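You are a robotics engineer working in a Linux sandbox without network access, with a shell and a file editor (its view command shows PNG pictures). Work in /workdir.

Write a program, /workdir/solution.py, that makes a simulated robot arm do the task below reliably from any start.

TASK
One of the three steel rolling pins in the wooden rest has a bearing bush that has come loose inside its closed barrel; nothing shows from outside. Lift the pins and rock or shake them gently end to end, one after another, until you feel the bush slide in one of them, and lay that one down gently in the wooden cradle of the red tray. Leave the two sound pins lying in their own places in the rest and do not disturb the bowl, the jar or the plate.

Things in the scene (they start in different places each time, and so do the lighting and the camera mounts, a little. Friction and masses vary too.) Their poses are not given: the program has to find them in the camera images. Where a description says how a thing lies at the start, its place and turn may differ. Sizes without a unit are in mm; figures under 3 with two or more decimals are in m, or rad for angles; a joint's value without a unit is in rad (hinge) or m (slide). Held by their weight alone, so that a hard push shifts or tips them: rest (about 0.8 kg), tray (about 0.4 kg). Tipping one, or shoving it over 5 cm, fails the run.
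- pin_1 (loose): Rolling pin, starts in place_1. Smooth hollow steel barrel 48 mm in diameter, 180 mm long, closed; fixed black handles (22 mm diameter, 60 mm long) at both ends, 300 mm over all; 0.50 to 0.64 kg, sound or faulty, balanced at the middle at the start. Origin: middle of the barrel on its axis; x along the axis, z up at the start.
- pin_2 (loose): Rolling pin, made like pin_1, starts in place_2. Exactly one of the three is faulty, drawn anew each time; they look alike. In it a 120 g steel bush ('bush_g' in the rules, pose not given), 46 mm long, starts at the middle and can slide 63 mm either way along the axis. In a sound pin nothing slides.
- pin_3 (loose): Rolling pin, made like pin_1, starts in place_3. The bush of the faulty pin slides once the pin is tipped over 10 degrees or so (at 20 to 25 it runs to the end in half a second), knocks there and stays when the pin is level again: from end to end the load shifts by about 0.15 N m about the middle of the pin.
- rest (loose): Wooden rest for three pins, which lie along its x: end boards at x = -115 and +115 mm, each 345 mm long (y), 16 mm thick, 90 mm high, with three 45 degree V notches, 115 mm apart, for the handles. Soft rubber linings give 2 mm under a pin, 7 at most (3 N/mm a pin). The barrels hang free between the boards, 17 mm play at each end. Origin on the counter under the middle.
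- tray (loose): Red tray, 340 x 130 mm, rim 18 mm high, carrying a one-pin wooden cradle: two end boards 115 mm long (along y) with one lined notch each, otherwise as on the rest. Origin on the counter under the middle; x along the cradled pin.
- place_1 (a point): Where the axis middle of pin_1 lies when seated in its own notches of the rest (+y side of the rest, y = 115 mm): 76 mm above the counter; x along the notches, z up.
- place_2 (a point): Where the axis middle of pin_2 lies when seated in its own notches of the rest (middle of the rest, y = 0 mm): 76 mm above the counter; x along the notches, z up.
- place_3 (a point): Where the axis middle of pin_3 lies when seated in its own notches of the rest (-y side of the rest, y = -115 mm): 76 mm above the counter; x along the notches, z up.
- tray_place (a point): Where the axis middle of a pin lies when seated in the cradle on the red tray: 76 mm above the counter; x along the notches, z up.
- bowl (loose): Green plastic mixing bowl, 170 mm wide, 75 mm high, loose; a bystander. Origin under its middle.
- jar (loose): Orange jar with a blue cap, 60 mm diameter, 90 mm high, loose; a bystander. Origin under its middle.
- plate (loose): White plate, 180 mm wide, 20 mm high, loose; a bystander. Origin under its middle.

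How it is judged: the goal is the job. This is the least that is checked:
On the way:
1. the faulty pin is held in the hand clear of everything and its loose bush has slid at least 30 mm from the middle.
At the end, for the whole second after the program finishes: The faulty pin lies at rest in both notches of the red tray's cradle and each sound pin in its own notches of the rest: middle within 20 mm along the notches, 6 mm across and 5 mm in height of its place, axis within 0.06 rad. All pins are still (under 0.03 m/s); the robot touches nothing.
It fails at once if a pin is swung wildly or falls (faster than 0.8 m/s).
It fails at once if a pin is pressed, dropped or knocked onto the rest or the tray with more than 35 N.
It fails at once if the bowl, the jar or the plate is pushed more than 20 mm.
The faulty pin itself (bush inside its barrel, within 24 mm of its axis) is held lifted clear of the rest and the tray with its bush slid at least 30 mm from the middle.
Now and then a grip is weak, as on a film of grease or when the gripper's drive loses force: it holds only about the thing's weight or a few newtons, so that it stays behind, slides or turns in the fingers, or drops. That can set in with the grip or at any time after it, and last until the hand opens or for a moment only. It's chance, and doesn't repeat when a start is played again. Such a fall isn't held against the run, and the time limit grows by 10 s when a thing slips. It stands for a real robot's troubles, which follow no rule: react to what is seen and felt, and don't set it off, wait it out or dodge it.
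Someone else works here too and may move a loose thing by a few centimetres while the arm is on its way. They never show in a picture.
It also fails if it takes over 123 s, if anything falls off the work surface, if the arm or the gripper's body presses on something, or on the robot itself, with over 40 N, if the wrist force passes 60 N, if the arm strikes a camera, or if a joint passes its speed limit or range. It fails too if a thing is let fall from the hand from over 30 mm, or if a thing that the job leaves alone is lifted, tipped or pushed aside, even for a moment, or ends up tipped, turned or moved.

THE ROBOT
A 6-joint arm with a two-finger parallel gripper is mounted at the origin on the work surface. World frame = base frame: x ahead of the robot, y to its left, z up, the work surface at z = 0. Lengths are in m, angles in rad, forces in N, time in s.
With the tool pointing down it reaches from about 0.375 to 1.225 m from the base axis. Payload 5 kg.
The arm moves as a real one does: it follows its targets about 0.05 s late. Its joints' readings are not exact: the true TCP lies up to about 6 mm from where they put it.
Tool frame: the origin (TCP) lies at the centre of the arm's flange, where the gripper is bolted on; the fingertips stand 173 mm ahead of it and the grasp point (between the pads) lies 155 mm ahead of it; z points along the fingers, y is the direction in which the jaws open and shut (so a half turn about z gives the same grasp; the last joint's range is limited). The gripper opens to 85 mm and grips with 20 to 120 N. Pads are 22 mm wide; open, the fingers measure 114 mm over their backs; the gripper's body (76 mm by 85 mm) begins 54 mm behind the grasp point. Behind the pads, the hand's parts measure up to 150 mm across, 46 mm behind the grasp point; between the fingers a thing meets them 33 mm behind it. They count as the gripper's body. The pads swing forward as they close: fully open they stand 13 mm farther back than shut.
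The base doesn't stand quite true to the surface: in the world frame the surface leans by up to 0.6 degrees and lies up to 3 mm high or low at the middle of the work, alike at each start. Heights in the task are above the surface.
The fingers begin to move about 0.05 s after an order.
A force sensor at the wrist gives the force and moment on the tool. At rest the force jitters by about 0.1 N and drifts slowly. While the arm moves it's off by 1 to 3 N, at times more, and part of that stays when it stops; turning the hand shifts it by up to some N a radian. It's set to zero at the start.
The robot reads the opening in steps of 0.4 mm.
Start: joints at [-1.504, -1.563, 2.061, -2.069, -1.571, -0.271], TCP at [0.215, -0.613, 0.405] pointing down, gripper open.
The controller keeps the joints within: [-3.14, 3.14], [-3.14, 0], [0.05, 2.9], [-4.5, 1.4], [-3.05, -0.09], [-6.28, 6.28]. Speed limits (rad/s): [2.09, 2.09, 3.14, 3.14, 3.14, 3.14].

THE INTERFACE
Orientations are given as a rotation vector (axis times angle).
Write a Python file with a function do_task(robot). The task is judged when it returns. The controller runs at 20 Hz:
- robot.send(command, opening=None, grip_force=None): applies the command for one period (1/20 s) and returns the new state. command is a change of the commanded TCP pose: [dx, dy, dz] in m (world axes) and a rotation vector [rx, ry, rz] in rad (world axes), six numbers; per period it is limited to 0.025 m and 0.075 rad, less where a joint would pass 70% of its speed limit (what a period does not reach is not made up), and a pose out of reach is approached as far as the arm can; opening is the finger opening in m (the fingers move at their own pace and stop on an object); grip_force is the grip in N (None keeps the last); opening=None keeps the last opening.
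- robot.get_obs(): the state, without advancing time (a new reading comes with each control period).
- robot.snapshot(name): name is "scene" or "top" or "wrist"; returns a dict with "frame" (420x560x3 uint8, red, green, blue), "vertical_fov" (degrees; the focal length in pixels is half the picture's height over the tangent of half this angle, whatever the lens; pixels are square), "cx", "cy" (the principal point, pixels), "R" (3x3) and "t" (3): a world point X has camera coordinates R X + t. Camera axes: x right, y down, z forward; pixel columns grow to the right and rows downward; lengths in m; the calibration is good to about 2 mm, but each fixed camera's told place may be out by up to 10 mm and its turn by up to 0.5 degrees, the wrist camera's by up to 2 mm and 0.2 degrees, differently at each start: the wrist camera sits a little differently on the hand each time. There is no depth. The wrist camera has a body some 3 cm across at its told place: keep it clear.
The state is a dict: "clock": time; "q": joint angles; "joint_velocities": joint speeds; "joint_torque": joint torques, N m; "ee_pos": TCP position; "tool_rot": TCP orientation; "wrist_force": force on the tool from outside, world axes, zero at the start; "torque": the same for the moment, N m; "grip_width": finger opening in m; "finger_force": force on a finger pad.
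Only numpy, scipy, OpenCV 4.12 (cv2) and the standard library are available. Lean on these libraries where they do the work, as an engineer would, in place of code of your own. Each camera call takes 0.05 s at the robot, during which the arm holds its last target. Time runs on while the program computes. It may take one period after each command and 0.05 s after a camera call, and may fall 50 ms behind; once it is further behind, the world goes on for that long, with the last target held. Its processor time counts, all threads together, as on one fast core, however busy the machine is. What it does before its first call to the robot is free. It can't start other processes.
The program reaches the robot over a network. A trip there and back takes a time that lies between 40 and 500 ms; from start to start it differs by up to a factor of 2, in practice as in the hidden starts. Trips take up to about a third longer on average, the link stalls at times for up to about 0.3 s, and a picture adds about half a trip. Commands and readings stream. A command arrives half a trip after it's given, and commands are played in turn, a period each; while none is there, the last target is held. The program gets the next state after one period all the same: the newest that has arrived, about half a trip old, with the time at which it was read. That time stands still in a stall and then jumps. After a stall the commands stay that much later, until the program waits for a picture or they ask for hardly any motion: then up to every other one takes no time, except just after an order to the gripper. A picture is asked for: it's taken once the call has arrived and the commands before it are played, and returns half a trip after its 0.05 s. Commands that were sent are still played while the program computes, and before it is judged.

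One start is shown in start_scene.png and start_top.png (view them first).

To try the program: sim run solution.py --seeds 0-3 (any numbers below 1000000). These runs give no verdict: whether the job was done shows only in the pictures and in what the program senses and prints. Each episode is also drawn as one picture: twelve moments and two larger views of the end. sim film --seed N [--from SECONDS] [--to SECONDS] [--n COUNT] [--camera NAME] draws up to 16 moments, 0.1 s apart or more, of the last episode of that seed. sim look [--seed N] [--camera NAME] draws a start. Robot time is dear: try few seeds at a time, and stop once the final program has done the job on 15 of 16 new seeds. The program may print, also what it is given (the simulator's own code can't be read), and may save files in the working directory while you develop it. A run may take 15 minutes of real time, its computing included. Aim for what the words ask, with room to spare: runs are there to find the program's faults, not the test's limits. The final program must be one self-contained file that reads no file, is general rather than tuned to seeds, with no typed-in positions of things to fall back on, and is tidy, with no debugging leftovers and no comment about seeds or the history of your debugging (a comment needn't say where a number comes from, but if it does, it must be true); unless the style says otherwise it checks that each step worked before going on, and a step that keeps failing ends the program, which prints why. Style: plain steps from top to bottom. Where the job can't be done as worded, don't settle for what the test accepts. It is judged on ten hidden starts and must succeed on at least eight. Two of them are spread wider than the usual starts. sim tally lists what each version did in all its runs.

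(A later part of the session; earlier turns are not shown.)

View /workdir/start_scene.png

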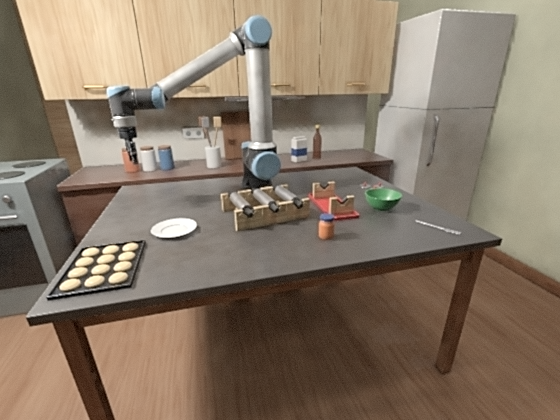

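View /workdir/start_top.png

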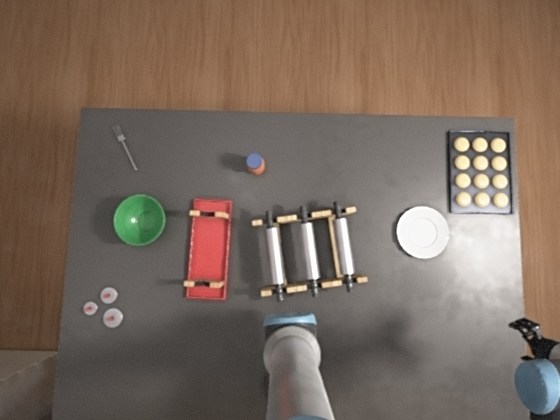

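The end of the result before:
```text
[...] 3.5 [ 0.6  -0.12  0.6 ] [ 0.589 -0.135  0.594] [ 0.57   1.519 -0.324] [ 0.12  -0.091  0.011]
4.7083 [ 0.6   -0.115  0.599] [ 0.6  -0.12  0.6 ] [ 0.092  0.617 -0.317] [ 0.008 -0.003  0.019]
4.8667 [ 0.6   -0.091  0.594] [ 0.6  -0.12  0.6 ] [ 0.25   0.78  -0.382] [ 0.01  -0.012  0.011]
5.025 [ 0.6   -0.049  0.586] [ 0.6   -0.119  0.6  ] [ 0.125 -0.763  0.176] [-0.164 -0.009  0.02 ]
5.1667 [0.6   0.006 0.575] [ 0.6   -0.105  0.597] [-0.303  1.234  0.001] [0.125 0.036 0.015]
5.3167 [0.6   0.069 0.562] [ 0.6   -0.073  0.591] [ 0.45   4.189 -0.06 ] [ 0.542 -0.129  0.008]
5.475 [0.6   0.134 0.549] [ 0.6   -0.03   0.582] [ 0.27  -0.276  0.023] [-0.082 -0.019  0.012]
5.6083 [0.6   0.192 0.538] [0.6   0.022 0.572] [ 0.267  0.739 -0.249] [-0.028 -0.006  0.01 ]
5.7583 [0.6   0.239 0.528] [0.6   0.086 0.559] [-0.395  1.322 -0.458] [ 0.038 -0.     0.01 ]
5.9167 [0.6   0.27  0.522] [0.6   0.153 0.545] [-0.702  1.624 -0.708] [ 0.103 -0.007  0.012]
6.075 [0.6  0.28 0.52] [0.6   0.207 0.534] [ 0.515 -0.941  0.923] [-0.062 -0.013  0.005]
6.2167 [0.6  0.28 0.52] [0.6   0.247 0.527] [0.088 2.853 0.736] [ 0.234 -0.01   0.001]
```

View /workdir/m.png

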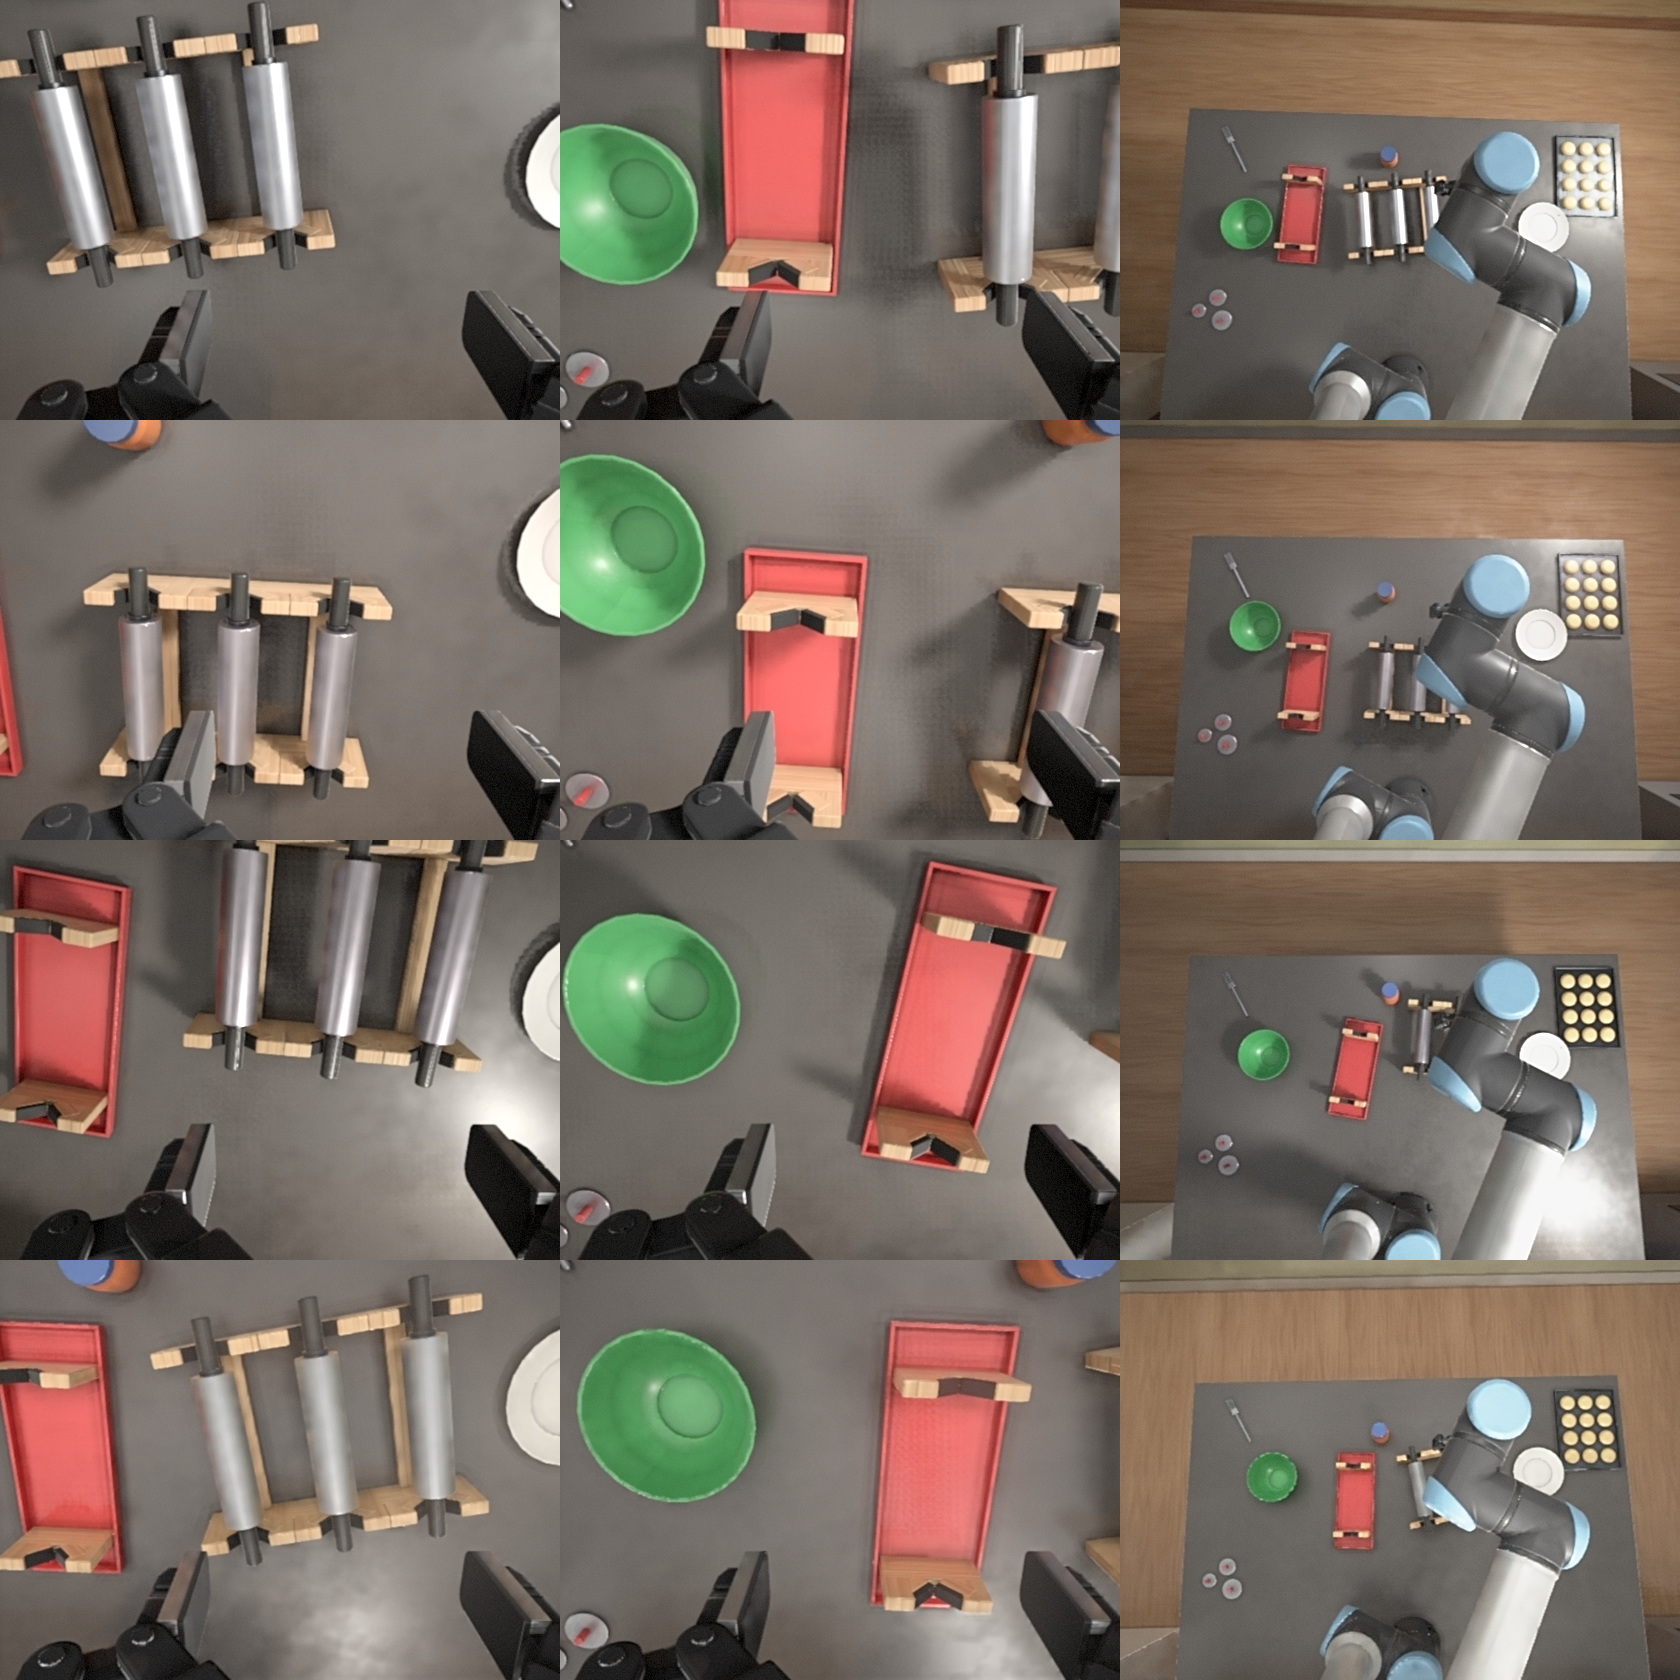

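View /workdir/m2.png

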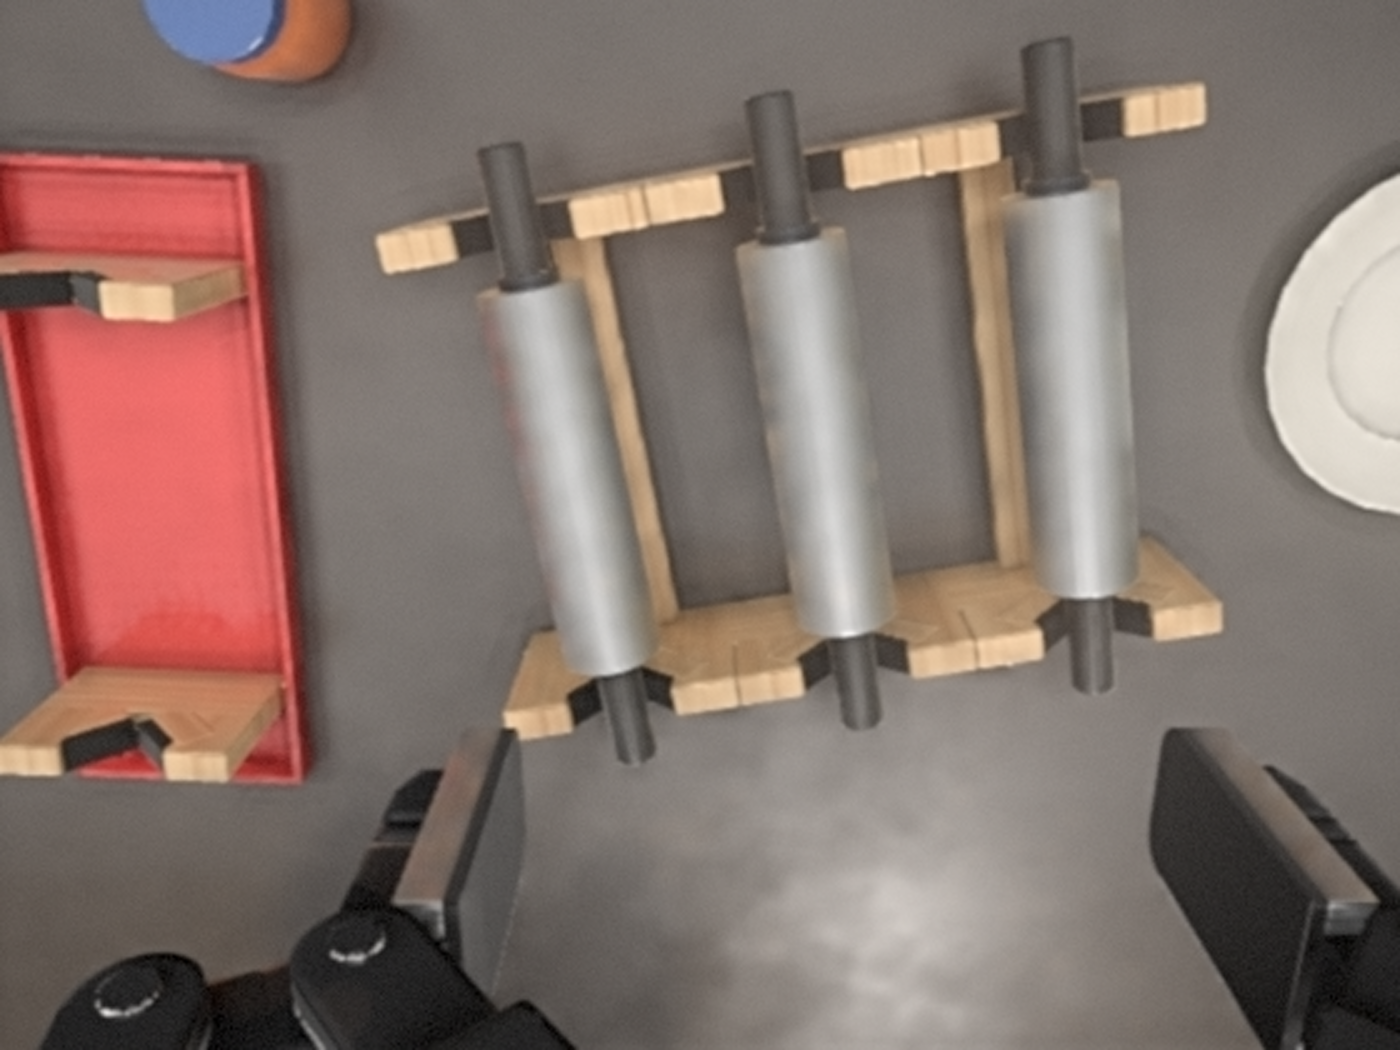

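```bash
cd /workdir; python3 -c "
import cv2,numpy as np,pickle,glob
rows=[]
for f in sorted(glob.glob('d/v_*')):
    S,l=pickle.load(open(f,'rb'))
    row=[]
    for i in (2,4,0):
        I=S[i]['frame'].astype(np.float32);r,g,b=cv2.split(I)
        w=np.minimum(g-b,r-g+15)/(g+b+120)
        red=(r-2*g+b)/(r+g+120)
        row.append(np.clip(np.dstack([0*w,w*1800,red*700]),0,255))
    rows.append(np.hstack(row))
    print(S[2]['vertical_fov'],S[2]['cx'],S[2]['cy'],np.median(S[2]['frame'].reshape(-1,3),0))
cv2.imwrite('m.png',np.vstack(rows))
S,l=pickle.load(open('d/v_72774324.pk','rb'))
cv2.imwrite('m2.png',cv2.resize(S[4]['frame'][200:330,140:300,::-1],None,fx=7,fy=7,interpolation=cv2.INTER_CUBIC))
"
```

View /workdir/m.png

View /workdir/m2.png

```text
50.81622438279035 282.19684777519547 201.40111774670066 [112. 106. 100.]
50.81622438279035 282.19684777519547 201.40111774670066 [125. 115. 108.]
50.81622438279035 282.19684777519547 201.40111774670066 [114.  98.  92.]
50.81622438279035 282.19684777519547 201.40111774670066 [124. 113. 107.]
[ WARN:0@0.099] global loadsave.cpp:1063 imwrite_ Unsupported depth image for selected encoder is fallbacked to CV_8U.
```

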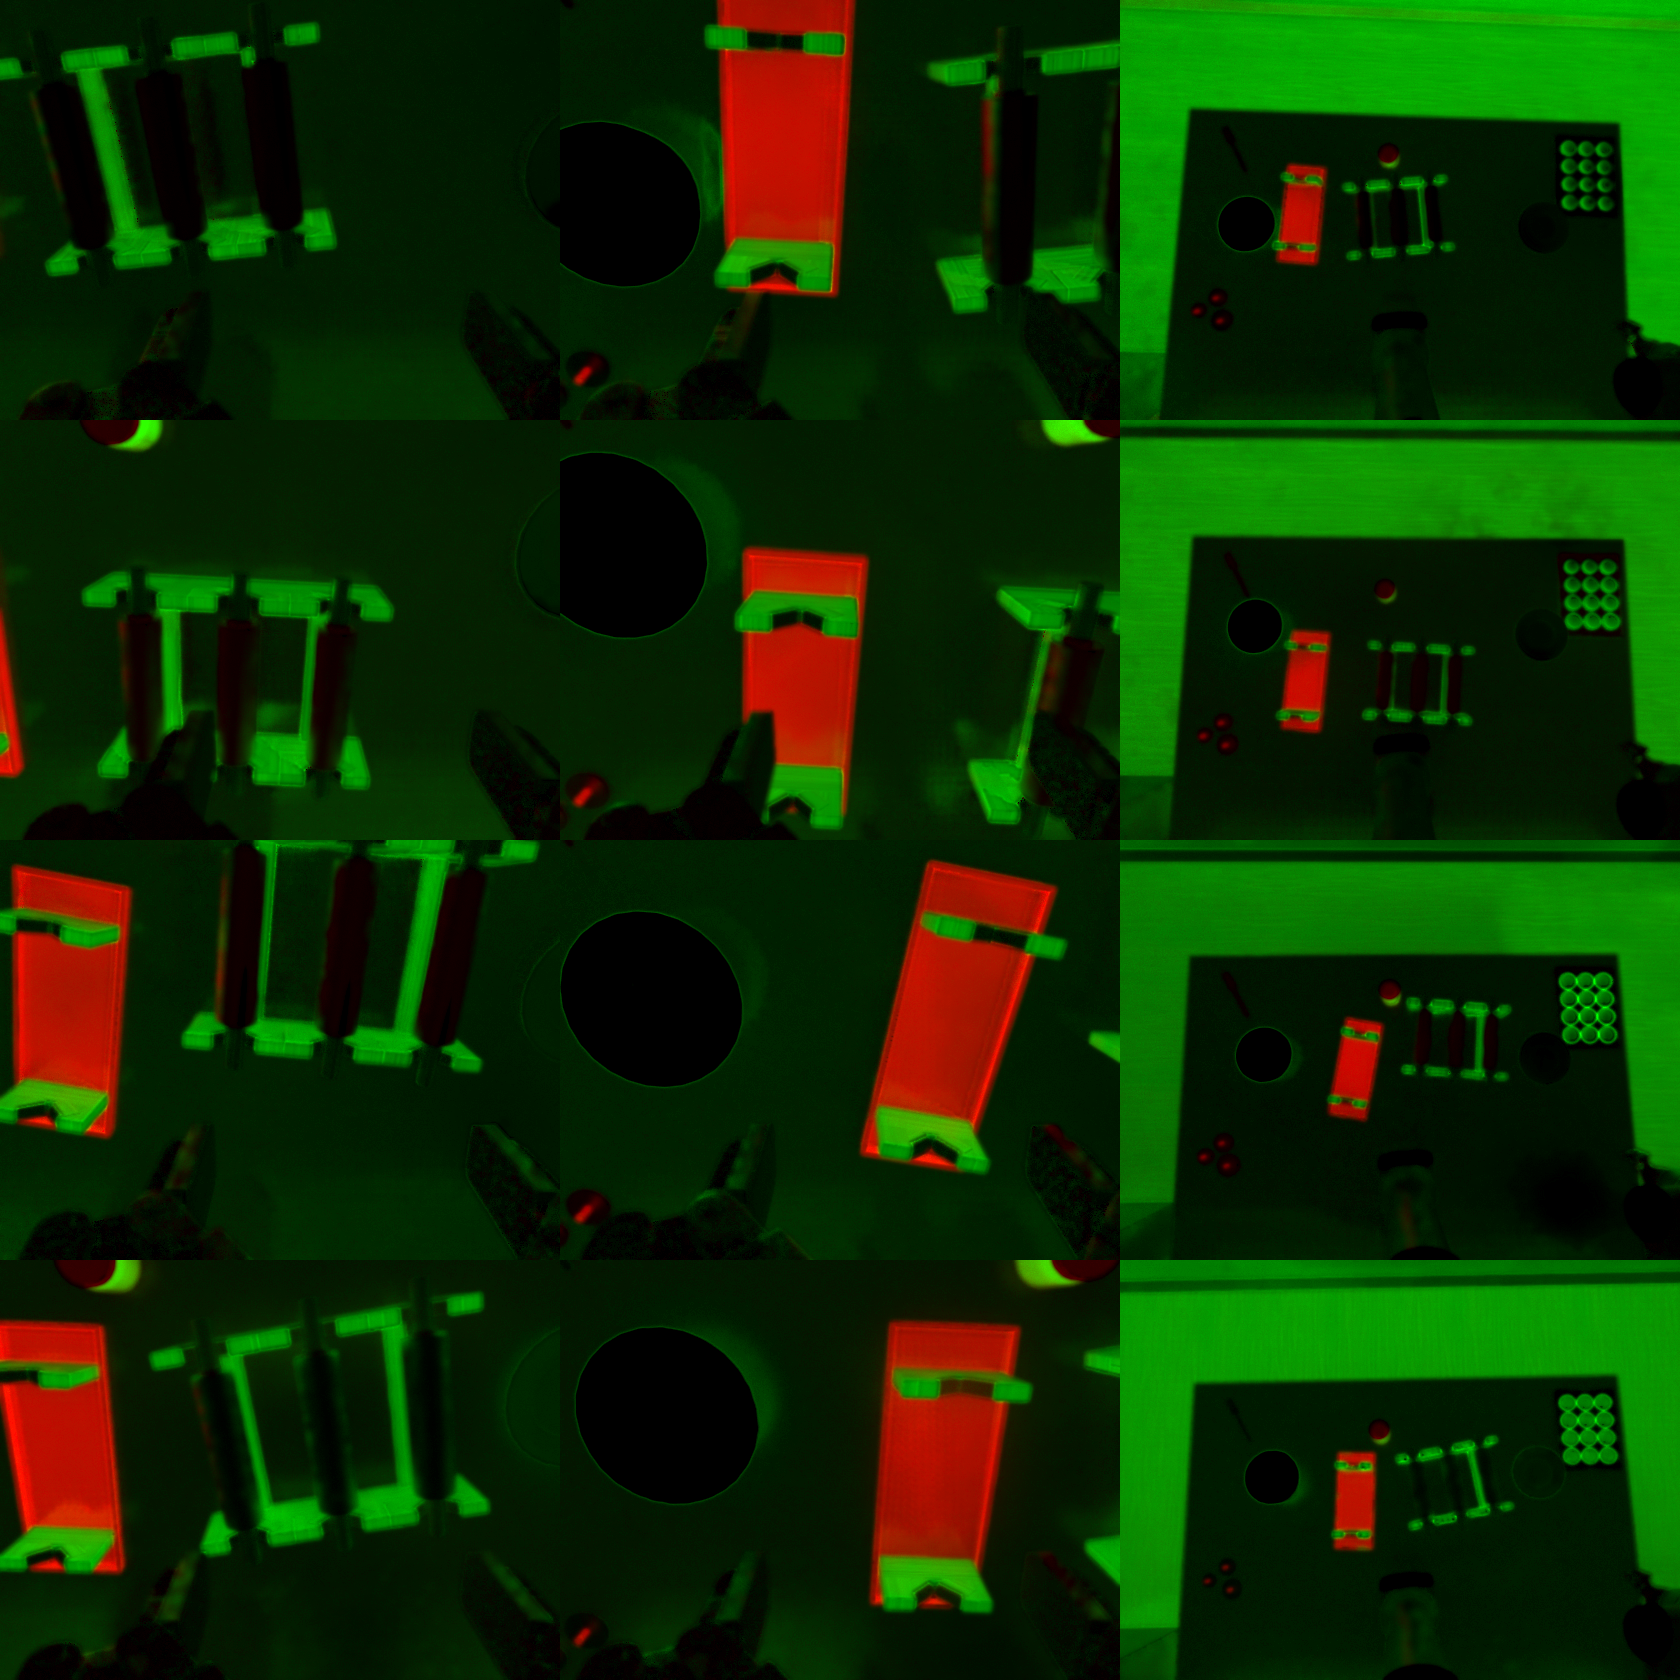

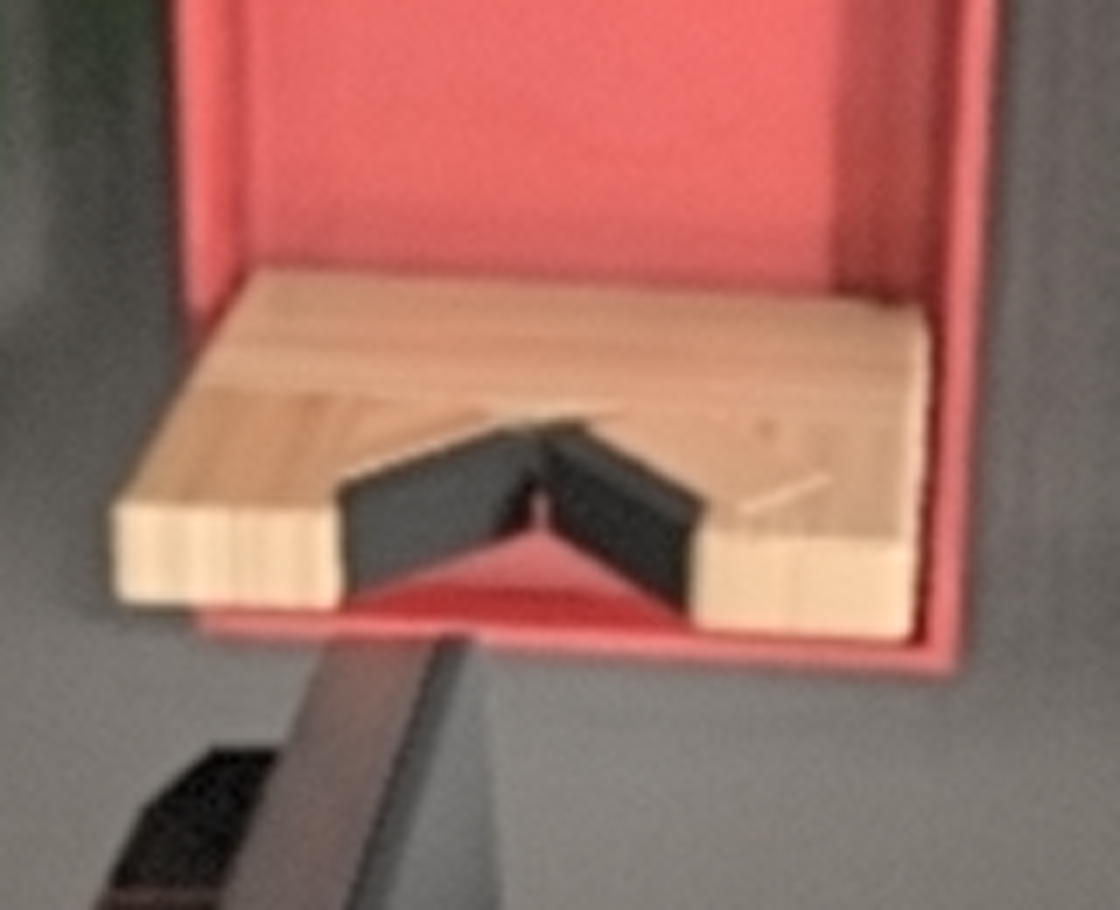

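```bash
cd /workdir; cat > vis.py <<'E'
import cv2
import numpy as np
from scipy.spatial.transform import Rotation

# ---------------------------------------------------------------- things (m)
BOARD_X, BOARD_HALF, BOARD_TOP = 0.115, 0.008, 0.090
NOTCH_HALF, PITCH, SEAT_Z = 0.026, 0.115, 0.076
BARREL_R, BARREL_HALF, HANDLE_R, PIN_HALF = 0.024, 0.090, 0.011, 0.150
X, Y, Z = np.eye(3)
WOOD, RED = 0, 1


class Pose:
    """A position and a rotation."""

    def __init__(self, p, rot=Rotation.identity()):
        self.p, self.rot = np.array(p, float), rot

    def __mul__(self, other):
        return Pose(self.at(other.p), self.rot * other.rot)

    def inv(self):
        return Pose(-self.rot.inv().apply(self.p), self.rot.inv())

    def at(self, points):
        return np.asarray(points, float) @ self.rot.as_matrix().T + self.p

    def shifted(self, x=0.0, y=0.0, z=0.0):
        """Moved along its own axes."""
        return Pose(self.at([x, y, z]), self.rot)

    def raised(self, height):
        return Pose(self.p + height * Z, self.rot)

    def pitched(self, angle):
        return Pose(self.p, self.rot * Rotation.from_rotvec(angle * Y))

    @property
    def axis(self):
        return self.rot.apply(X)

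    @property
    def yaw(self):
        return np.arctan2(self.axis[1], self.axis[0])


def level(p, yaw):
    return Pose(p, Rotation.from_rotvec(yaw * Z))


def unit(v):
    return v / np.maximum(np.linalg.norm(v, axis=-1, keepdims=True), 1e-12)


# ---------------------------------------------------------------- pictures
class View:
    """One picture with its camera model and its 'wood' and 'red' colour maps."""

    def __init__(self, shot, hidden=None):
        self.rgb = shot["frame"].astype(np.float32)
        self.h, self.w = self.rgb.shape[:2]
        self.f = self.h / 2 / np.tan(np.radians(shot["vertical_fov"]) / 2)
        self.centre = np.array([shot["cx"], shot["cy"]])
        self.R, self.t = np.array(shot["R"]), np.array(shot["t"])
        self.eye = -self.R.T @ self.t
        r, g, b = cv2.split(self.rgb)
        wood = np.minimum(g - b, r - g + 15) / (g + b + 120) / 0.11
        red = (r - 2 * g + b) / (r + g + 120) / 0.30
        self.colour = np.clip(cv2.merge([wood, red]), 0, 1.2)
        self.usable = np.ones((self.h, self.w), np.float32)

    def project(self, points):
        c = points @ self.R.T + self.t
        return self.f * c[..., :2] / np.maximum(c[..., 2:], 1e-3) + self.centre

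    def sample(self, image, pixels):
        return cv2.remap(image, pixels.astype(np.float32), None, cv2.INTER_LINEAR)

    def hide(self, points, margin=5):
        """Ignore the part of the picture that the hull of these world points covers."""
        hull = cv2.convexHull(np.clip(self.project(points), -5000, 5000).astype(np.int32))
        cv2.fillConvexPoly(self.usable, hull, 0)
        cv2.polylines(self.usable, [hull], True, 0, 2 * margin)

    def normals(self, points, tangents, outward):
        """Pixels of edge points, and the edges' outward unit normals in the picture."""
        px = self.project(points)
        along = unit(self.project(points + 1e-4 * tangents) - px)
        n = np.stack([-along[:, 1], along[:, 0]], 1)
        side = np.sum(n * (self.project(points + 1e-4 * outward) - px), 1)
        return px, n * np.where(side < 0, -1, 1)[:, None]


def prism_edges(outline, coloured, x0, x1, colour):
    """Points on the edges of an anticlockwise (y, z) outline drawn out from x0 to x1.

    Each row: point, tangent, then for each of the two faces that meet there its normal
    (zero if the face lacks the colour) and the way off the face, and last the colour.
    """
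    corners = np.array([[0, y, z] for y, z in outline])
    ways = unit(np.roll(corners, -1, 0) - corners)
    normals = np.cross(ways, X) * np.array(coloured)[:, None]
    rows = []

    def add(a, b, *faces):
        n = max(int(np.linalg.norm(b - a) / 0.004), 2)
        for u in (np.arange(n) + 1) / (n + 1):
            rows.append(np.r_[a + u * (b - a), unit(b - a), np.concatenate(faces), colour])

    for i, a in enumerate(corners):
        b = corners[(i + 1) % len(corners)]
        add(a + x0 * X, a + x1 * X, normals[i], -ways[i], normals[i - 1], ways[i - 1])
        for x, out in ((x0, -X), (x1, X)):
            add(a + x * X, b + x * X, normals[i], out, out, np.cross(ways[i], X))
    return np.array(rows)


class Stand:
    """Model of two notched end boards: the rest, or the cradle with its red tray."""

    def __init__(self, name, notches, tray=False):
        self.name, self.notches, self.tray = name, notches, tray
        self.half = half = PITCH * len(notches) / 2
        foot = 0.005 if tray else 0.0
        outline, wooden = [(-half, foot), (half, foot), (half, BOARD_TOP)], [1, 1, 1]
        for y in notches:
            outline += [(y + NOTCH_HALF, BOARD_TOP), (y, BOARD_TOP - NOTCH_HALF), (y - NOTCH_HALF, BOARD_TOP)]
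            wooden += [0, 0, 1]
        outline, wooden = outline + [(-half, BOARD_TOP)], wooden + [1]
        parts = [prism_edges(outline, wooden, x - BOARD_HALF, x + BOARD_HALF, WOOD) for x in (-BOARD_X, BOARD_X)]
        if tray:
            rim = [(-0.065, 0), (0.065, 0), (0.065, 0.018), (-0.065, 0.018)]
            parts.append(prism_edges(rim, [1, 1, 1, 1], -0.17, 0.17, RED)[::2])
        self.edges = np.vstack(parts)

    def outline(self, view, pose):
        """Model points where the colour ends in this view, their pixels, normals and colours."""
        e, turn = self.edges, pose.rot.as_matrix().T
        sight = pose.inv().at(view.eye) - e[:, :3]
        first, second = np.sum(sight * e[:, 6:9], 1) > 0, np.sum(sight * e[:, 12:15], 1) > 0
        keep = first ^ second
        e, first = e[keep], first[keep]
        outward = np.where(first[:, None], e[:, 9:12], e[:, 15:18])
        px, n = view.normals(pose.at(e[:, :3]), e[:, 3:6] @ turn, outward @ turn)
        return e[:, :3], px, n, e[:, 18].astype(int)

    def edge_strength(self, view, pose, offsets):
        points, px, n, colour = self.outline(view, pose)
        rays = px[:, None] + offsets[None, :, None] * n[:, None]
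        profile = view.sample(view.colour, rays)[np.arange(len(px)), :, colour]
        return points, px, n, rays, (profile[:, :-4] - profile[:, 4:]) / 0.25

    def search(self, view, centre, reach, yaws, cell=0.004):
        """Best pose on a grid: match the wooden board tops in a plan view of their plane."""
        size = int(0.24 / cell)
        ticks = np.arange(-size, size + 1) * cell
        gx, gy = np.meshgrid(ticks, ticks, indexing="ij")
        span = np.arange(-size - int(reach / cell), size + int(reach / cell) + 1) * cell
        wx, wy = np.meshgrid(centre[0] + span, centre[1] + span, indexing="ij")
        px = view.project(np.dstack([wx, wy, np.full_like(wx, BOARD_TOP)]))
        usable = view.sample(view.usable, px)
        plan = np.clip(view.sample(view.colour, px), 0, 1)
        wood = (plan[..., WOOD] - 0.45) * usable
        red = (plan[..., RED] - 0.3) * usable
        best = (-np.inf, None)
        for yaw in yaws:
            x = abs(gx * np.cos(yaw) + gy * np.sin(yaw))
            y = abs(gy * np.cos(yaw) - gx * np.sin(yaw))
            notch = np.min([abs(y - n) for n in self.notches], 0) < NOTCH_HALF
            board = abs(x - BOARD_X) < BOARD_HALF
            top = board & ~notch & (y < self.half)
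            bare = board & (y < self.half + 0.02) & ~top
            bare |= (abs(x - BOARD_X - 0.02) < 0.008) & (y < self.half)
            score = cv2.matchTemplate(wood, np.float32(top / top.sum() - bare / bare.sum()), cv2.TM_CCORR)
            floor = (x < 0.09) & (y < 0.05)
            score += cv2.matchTemplate(red, np.float32(floor / floor.sum()), cv2.TM_CCORR) * (0.5 if self.tray else -0.5)
            i, j = np.unravel_index(score.argmax(), score.shape)
            if score[i, j] > best[0]:
                best = score[i, j], level([wx[i + size, j + size], wy[i + size, j + size], 0], yaw)
        return best[1]


def fit(model, views, start, spread, ranges=(10, 7, 5, 4, 3, 3)):
    """Pull a model's outline onto the edges in the views.

    spread says how far (1 sigma; three shifts, three turns, own axes) the pose may leave
    start. Returns the pose, the share of the outline in view that lies on an edge, and
    the number of such points.
    """
    def moved(q):
        return start * Pose(q[:3], Rotation.from_rotvec(q[3:]))

    q, prior = np.zeros(6), np.diag(1 / np.array(spread, float) ** 2)
    for reach in ranges:
        pose, offsets = moved(q), np.arange(-reach - 1.5, reach + 1.6, 0.5)
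        nudged = [moved(q + 1e-5 * d) for d in np.eye(6)]
        gaps, slopes, weights, seen = [], [], [], 0
        for view in views:
            points, px, n, rays, strength = model.edge_strength(view, pose, offsets)
            usable = view.sample(view.usable, rays).min(1) > 0.99
            rows = np.arange(len(px))
            near = 1 - 0.5 * (offsets[3:-3] / reach) ** 2
            k = (strength[:, 1:-1] * near).argmax(1) + 1
            a, b, c = strength[rows, k - 1], strength[rows, k], strength[rows, k + 1]
            gap = offsets[k + 2] + 0.5 * np.clip(0.5 * (a - c) / np.minimum(a - 2 * b + c, -1e-6), -2, 2)
            found = usable & (b > 0.5)
            slope = np.stack([np.sum((view.project(p.at(points)) - px) * n, 1) for p in nudged], 1) / 1e-5
            gaps.append(gap[found])
            slopes.append(slope[found])
            weights.append(np.minimum(b[found], 1))
            seen += usable.sum()
        gap, slope, weight = np.concatenate(gaps), np.vstack(slopes), np.concatenate(weights)
        step = np.zeros(6)
        for _ in range(6):
            w = 0.2 * weight / (1 + ((gap - slope @ step) / (0.3 * reach)) ** 2)
            step = np.linalg.solve((slope.T * w) @ slope + prior, (slope.T * w) @ gap - prior @ q)
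        q = q + step
    hits = int(np.sum(abs(gap - slope @ step) < 1.5))
    return moved(q), hits / max(seen, 1), hits


REST = Stand("rest", (PITCH, 0.0, -PITCH))
TRAY = Stand("tray", (0.0,), tray=True)
E
cat > t1.py <<'E'
from vis import *
import pickle,glob,time
np.set_printoptions(precision=4,suppress=True,linewidth=200)
def draw(im,v,m,p,s=2):
    _,px,n,c=m.outline(v,p)[:4]
    for a in px: cv2.circle(im,(int((a[0]+.5)*s),int((a[1]+.5)*s)),1,(255,0,0),-1)
def big(v,s=2): return cv2.resize(v.rgb[...,::-1].astype(np.uint8),None,fx=s,fy=s,interpolation=cv2.INTER_CUBIC)
if __name__=='__main__':
  rows=[]
  for f in sorted(glob.glob('d/v_*')):
    S,l=pickle.load(open(f,'rb'));V=[View(s) for s in S];row=[];print(f)
    for m,i in((REST,2),(TRAY,4)):
        t=time.process_time();p=m.search(V[0],(.68,.05),.5,np.radians(np.arange(-45,46,5)),.006);t1=time.process_time()
        p,sh,h=fit(m,[V[0]],p,[.05,.05,1e-4,1e-4,1e-4,.2],(4,3,3));print(m.name,p.p,p.yaw,sh,h,t1-t,time.process_time()-t1)
        for j in (i,6-i):
          t=time.process_time();p2=m.search(V[j],p.p,.06,p.yaw+np.radians(np.arange(-12,13,3)));t1=time.process_time()
          p3,sh,h=fit(m,[V[j]],p2,[.05,.05,.01,.01,.01,.2]);print('  ',p2.p,p3.p,p3.rot.as_euler('xyz'),round(sh,2),h,round(t1-t,3),round(time.process_time()-t1,3))
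          if j==i: im=big(V[i]);draw(im,V[i],m,p3);row.append(im)
    rows.append(np.hstack(row))
  cv2.imwrite('m.png',np.vstack(rows[:2]));cv2.imwrite('m2.png',np.vstack(rows[2:]))
E
OMP_NUM_THREADS=1 python3 t1.py
```

View /workdir/m2.png

```text
d/v_72774324.pk
rest [0.572  0.0288 0.    ] 0.11298930630426408 0.5297619047619048 267 0.01687893600000001 0.0038694020000000218
   [0.568  0.0208 0.    ] [0.5663 0.023  0.0068] [-0.0061  0.0227  0.1096] 0.46 227 0.017 0.007
   [0.572  0.0248 0.    ] [ 0.5651  0.0204 -0.0035] [0.0009 0.0019 0.1044] 0.6 157 0.016 0.008
tray [0.5708 0.3547 0.    ] -0.05665492224906792 0.62 217 0.015984765999999984 0.0033174710000000163
   [0.5788 0.3627 0.    ] [0.5834 0.3589 0.0165] [ 0.003   0.0007 -0.0555] 0.74 184 0.016 0.006
   [0.5548 0.3107 0.    ] [0.5548 0.3107 0.    ] [0.     0.     0.1528] 0.0 0 0.017 0.006
d/v_73091708.pk
rest [ 0.4166 -0.037   0.    ] -0.047975681017548386 0.498015873015873 251 0.015137726000000018 0.003663291999999929
   [ 0.4286 -0.045   0.    ] [ 0.4292 -0.0474  0.0138] [-0.0046 -0.0201 -0.0501] 0.55 279 0.016 0.007
   [0.3686 0.023  0.    ] [0.3667 0.0227 0.0001] [0.     0.     0.1631] 0.0 1 0.017 0.008
tray [0.4151 0.3451 0.    ] -0.06186761866869684 0.5628571428571428 197 0.015218406000000018 0.003283520999999956
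   [0.4391 0.3491 0.    ] [0.4328 0.3472 0.0088] [-0.002  -0.0147 -0.0659] 0.6 210 0.017 0.007
   [0.4711 0.2851 0.    ] [0.4786 0.2922 0.    ] [-0.      0.     -0.1239] 0.01 1 0.016 0.006
d/v_80858983.pk
rest [ 0.6178 -0.1643  0.    ] -0.1279436718488307 0.42063492063492064 212 0.015208655999999987 0.0035126509999999778
   [ 0.6218 -0.1683  0.    ] [ 0.6193 -0.1715 -0.0044] [-0.0041 -0.0052 -0.092 ] 0.5 194 0.016 0.008
   [ 0.6018 -0.1403  0.    ] [ 0.603  -0.1806  0.001 ] [ 0.0001 -0.0004 -0.196 ] 0.83 24 0.017 0.008
tray [0.523  0.1869 0.    ] -0.16156359751638416 0.6228571428571429 218 0.014690386000000055 0.0032148609999999023
   [0.535  0.1829 0.    ] [0.5325 0.1791 0.003 ] [-0.0042 -0.0137 -0.1884] 0.64 221 0.016 0.007
   [0.539  0.1589 0.    ] [0.5327 0.1742 0.0073] [ 0.0062 -0.0191 -0.1913] 0.77 245 0.017 0.007
d/v_83771368.pk
rest [ 0.5359 -0.1309  0.    ] 0.18430237217566983 0.5 252 0.014775486000000004 0.003580201000000005
   [ 0.5519 -0.1549  0.    ] [ 0.5468 -0.1524  0.003 ] [-0.0044 -0.0035  0.1788] 0.52 263 0.016 0.008
   [ 0.5199 -0.0869  0.    ] [ 0.5167 -0.1015 -0.0005] [ 0.0002 -0.0011 -0.0565] 0.19 23 0.017 0.008
tray [0.4871 0.2031 0.    ] -0.03705169534602363 0.6514285714285715 228 0.014849235999999988 0.0030859409999999254
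   [0.5031 0.1911 0.    ] [0.5003 0.1913 0.0022] [-0.0014 -0.011  -0.0418] 0.64 224 0.016 0.006
   [0.5071 0.1711 0.    ] [0.5005 0.1889 0.0043] [ 0.0016 -0.0072 -0.038 ] 0.77 221 0.016 0.006
```

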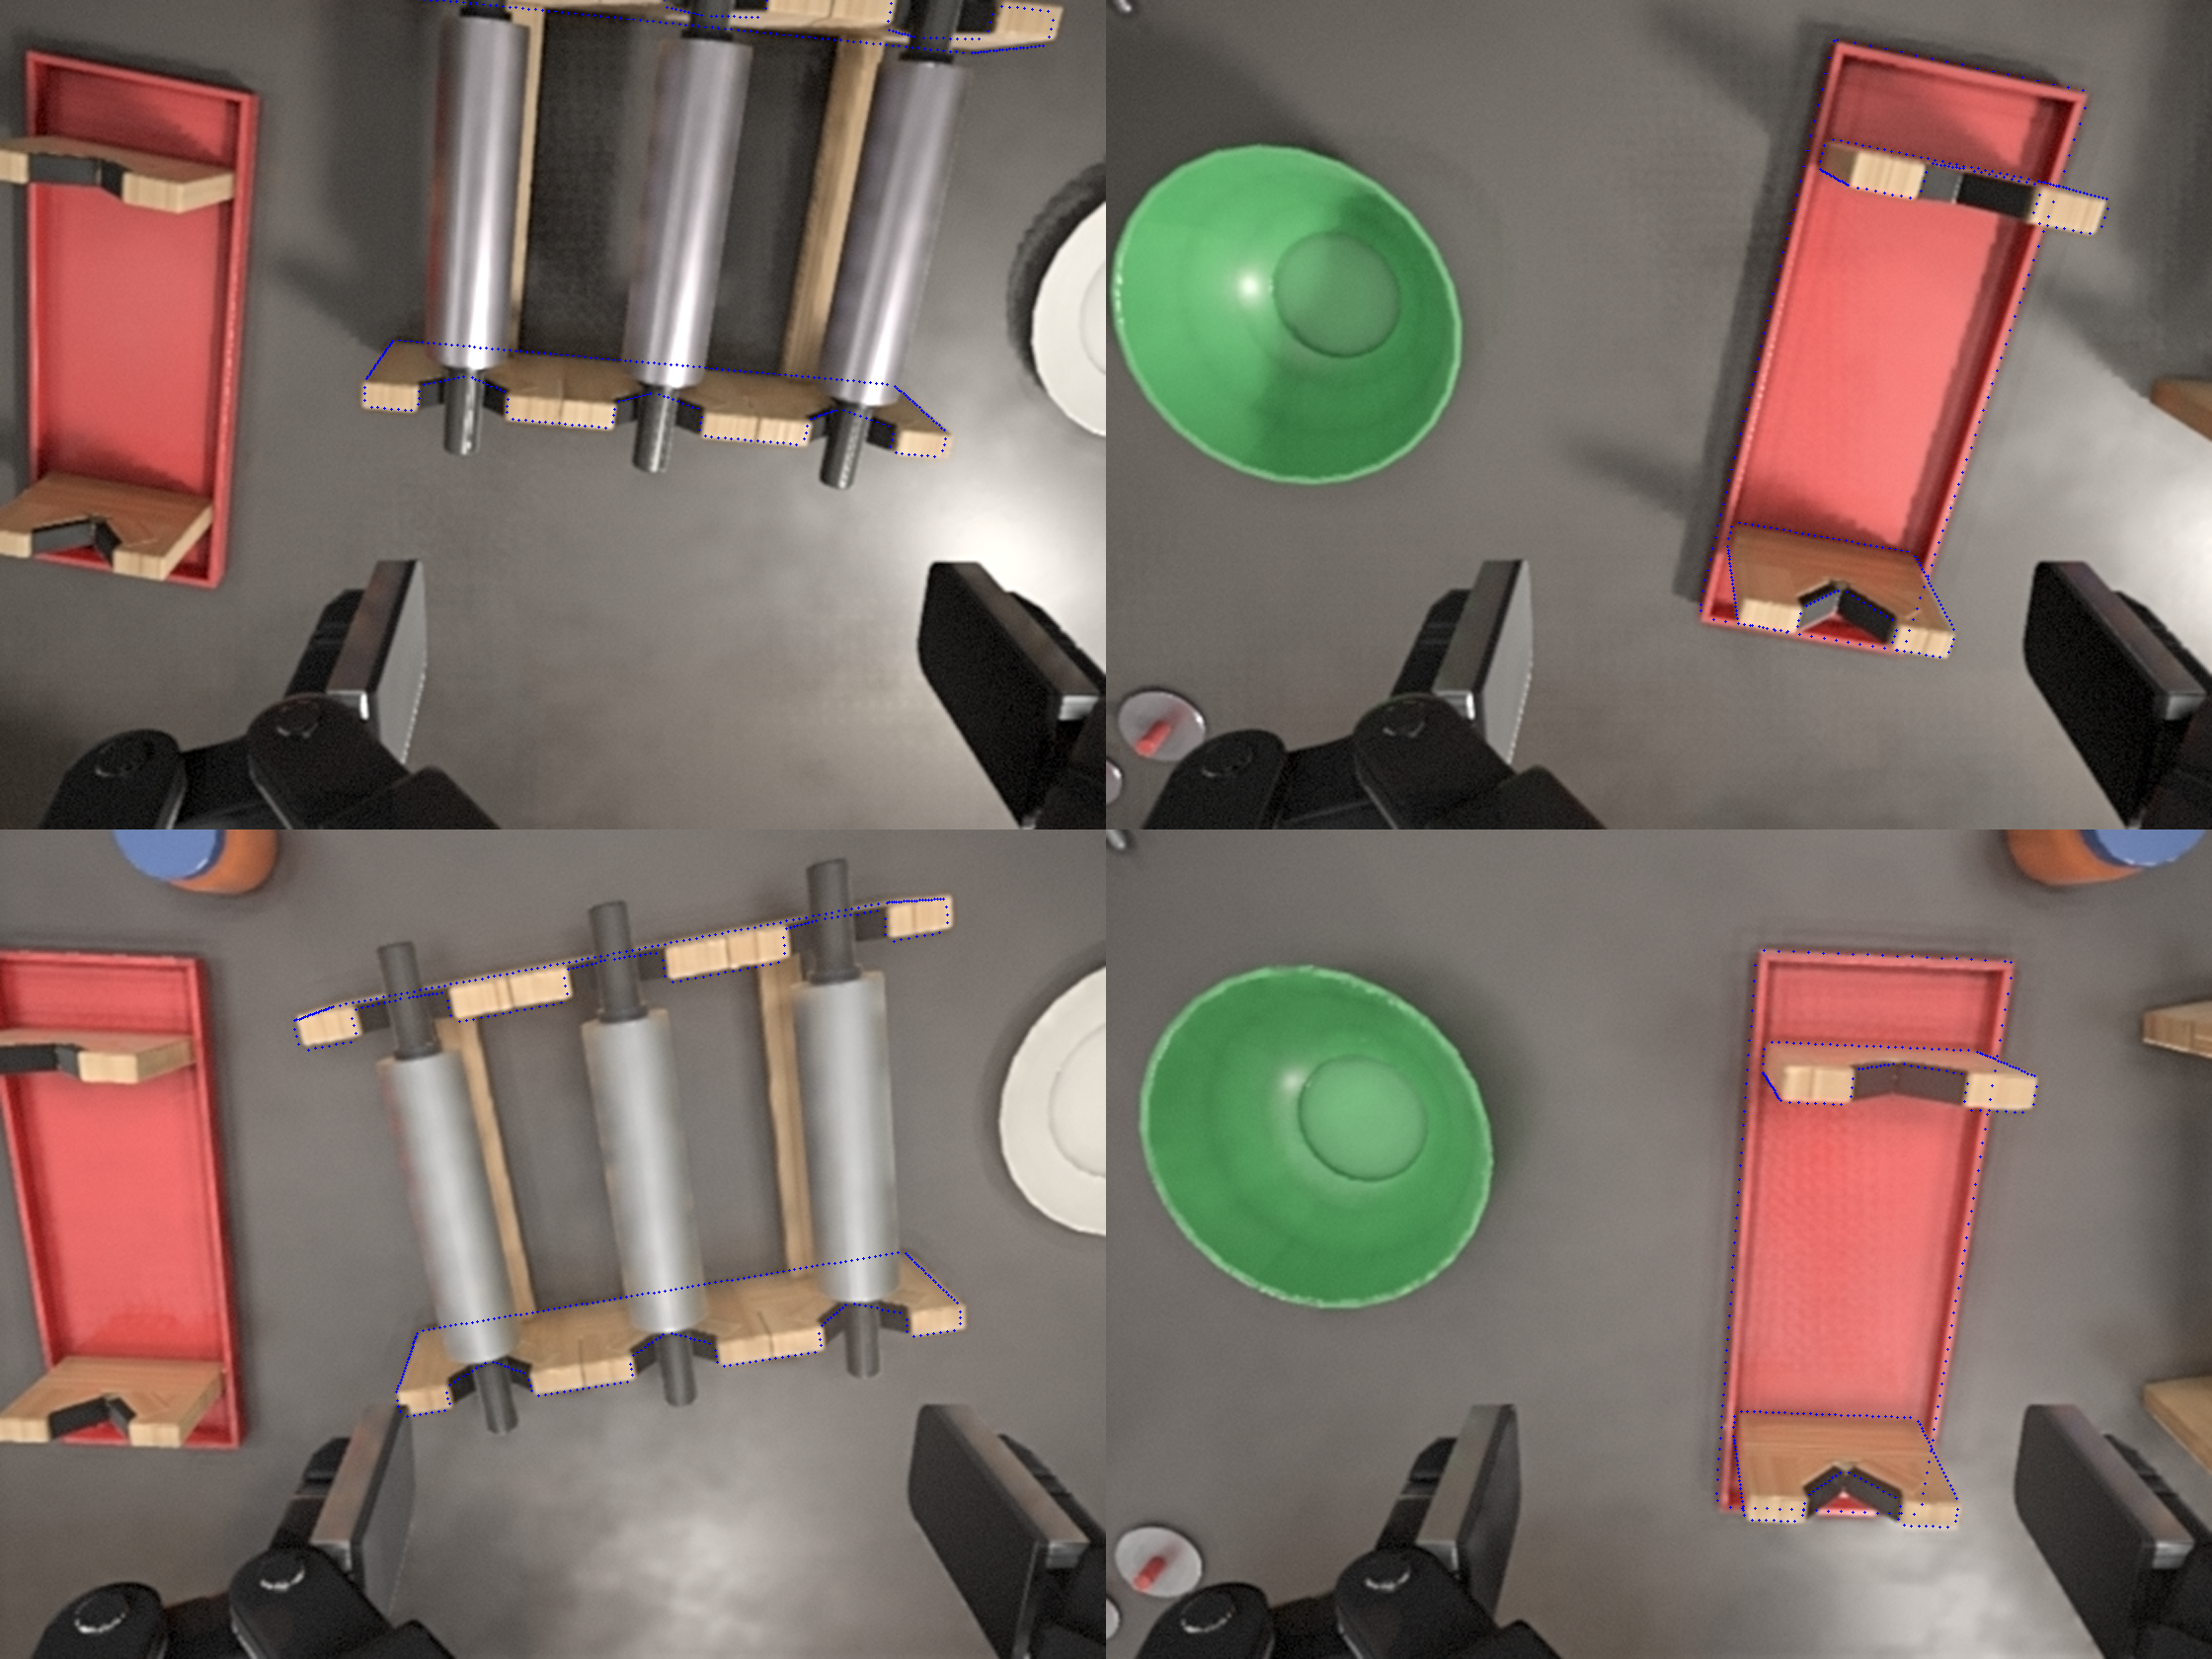

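```bash
cd /workdir; cat > t2.py <<'E'
from t1 import *
from scipy.optimize import least_squares
def meas(m,v,p,mode):
    off=np.arange(-4.5,4.6,.5)
    pts,px,n,c=m.outline(v,p)
    rays=px[:,None]+off[None,:,None]*n[:,None]
    pr=v.sample(v.rgb,rays);ok=v.sample(v.usable,rays).min(1)>.99
    col=v.sample(v.colour,rays)[np.arange(len(px)),:,c]
    ok&=(col[:,2]-col[:,-3])>.5
    if mode=='luma':
        L=pr@[.3,.59,.11]; ok&=abs(L[:,2]-L[:,-3])>30; L=L*np.sign(L[:,2]-L[:,-3])[:,None]
    else:
        d=unit(pr[:,2]-pr[:,-3]);L=np.einsum('ijk,ik->ij',pr,d)
    g=L[:,:-2]-L[:,2:];k=g[:,1:-1].argmax(1)+1;r=np.arange(len(px))
    a,b,cc=g[r,k-1],g[r,k],g[r,k+1]
    gap=off[k+1]+.5*np.clip(.5*(a-cc)/np.minimum(a-2*b+cc,-1e-6),-1,1)
    return pts[ok],(px+gap[:,None]*n)[ok],n[ok]
for mode in('luma','rgb'):
  D=[]
  for f in sorted(glob.glob('d/v_*')):
    S,l=pickle.load(open(f,'rb'));V=[View(s) for s in S]
    for m,i in((REST,2),(TRAY,4)):
        p=m.search(V[0],(.68,.05),.5,np.radians(np.arange(-45,46,5)),.006)
        p=m.search(V[i],p.p,.06,p.yaw+np.radians(np.arange(-12,13,3)))
        p,sh,h=fit(m,[V[i]],p,[.05,.05,.01,.01,.01,.2])
        D.append((V[i],p,*meas(m,V[i],p,mode)))
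  for free in ([0,0,0],[1,0,0],[1,1,0],[1,1,1]):
    def res(x):
        o=[];g=x[-3:]*free
        for j,(v,p,P,t,n) in enumerate(D):
            q=x[6*j:6*j+6];pp=p*Pose(q[:3],Rotation.from_rotvec(q[3:]))
            u=(v.project(pp.at(P))-v.centre)/v.f;r2=(u**2).sum(1)[:,None]
            u=u*(1+g[1]*r2)*v.f+v.centre+g[2]
            o.append(((u-t)*n).sum(1)+g[0])
        return np.concatenate(o)
    r=least_squares(res,np.zeros(6*len(D)+3),loss='cauchy',f_scale=.5,x_scale='jac')
    print(mode,free,r.x[-3:],r.cost,np.median(abs(r.fun)),len(r.fun))
    P=[d[1]*Pose(r.x[6*j:6*j+3],Rotation.from_rotvec(r.x[6*j+3:6*j+6])) for j,d in enumerate(D)]
    print('  z',np.array([p.at([0,0,.076])[2] for p in P]),'pitch',np.array([p.rot.as_euler('xyz')[1] for p in P]))
E
OMP_NUM_THREADS=1 python3 t2.py
```

```text
luma [0, 0, 0] [ -93.21    -83.9704 -137.0868] 42.10680173213821 0.18581680558884706 595
  z [0.0798 0.0798 0.0825 0.0821 0.0768 0.0727 0.0797 0.0756] pitch [-0.0054  0.0083  0.0012  0.0016 -0.0212 -0.009   0.0063 -0.0069]
luma [1, 0, 0] [  -0.6408  249.2196 -442.5906] 38.2274242121354 0.18462519380315212 595
  z [0.0809 0.0849 0.0855 0.086  0.0765 0.075  0.0831 0.0789] pitch [ 0.0081  0.0065 -0.0072 -0.0128 -0.0095 -0.0175 -0.0097 -0.0127]
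luma [1, 1, 0] [ -0.6166  -0.0064 -42.1012] 38.155321591129834 0.19061580602445272 595
  z [0.0815 0.085  0.0858 0.0861 0.0773 0.0755 0.0834 0.0793] pitch [ 0.0072  0.0046 -0.0066 -0.0118 -0.0106 -0.0184 -0.0085 -0.0129]
luma [1, 1, 1] [-0.5685 -0.0025  3.138 ] 37.57825313086391 0.18723735805007868 595
  z [0.079  0.083  0.0839 0.0838 0.0763 0.0735 0.0817 0.0774] pitch [ 0.0021  0.0054 -0.0089 -0.0151 -0.0119 -0.0215 -0.0145 -0.0174]
rgb [0, 0, 0] [ -22.4093 -336.4034   95.8198] 101.1304953437666 0.29922083586196313 925
  z [0.0798 0.0799 0.0804 0.0808 0.0768 0.0765 0.0791 0.0759] pitch [-0.0054  0.0037  0.0037  0.0045 -0.0175  0.0008  0.014  -0.0064]
rgb [1, 0, 0] [ -0.6987 400.5883 935.3562] 91.45476365591512 0.27390368448419833 925
  z [0.081  0.0855 0.0854 0.0849 0.0788 0.0785 0.0835 0.0789] pitch [ 0.0092  0.0028 -0.0111 -0.0112  0.0005 -0.0131 -0.0038 -0.0135]
rgb [1, 1, 0] [    -0.7032     -0.0271 262139.812 ] 90.26376200275737 0.2851617102726862 925
  z [0.0834 0.0869 0.0873 0.0851 0.0814 0.0801 0.0854 0.0814] pitch [ 0.0103  0.0012 -0.0105 -0.0083 -0.0063 -0.0127 -0.003  -0.0155]
rgb [1, 1, 1] [-0.4641 -0.0281  5.2942] 88.6704850060466 0.28170053546641743 925
  z [0.0803 0.0828 0.084  0.081  0.0797 0.077  0.0827 0.0787] pitch [-0.006  -0.0072 -0.0151 -0.0104 -0.0138 -0.015  -0.0107 -0.0206]
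```

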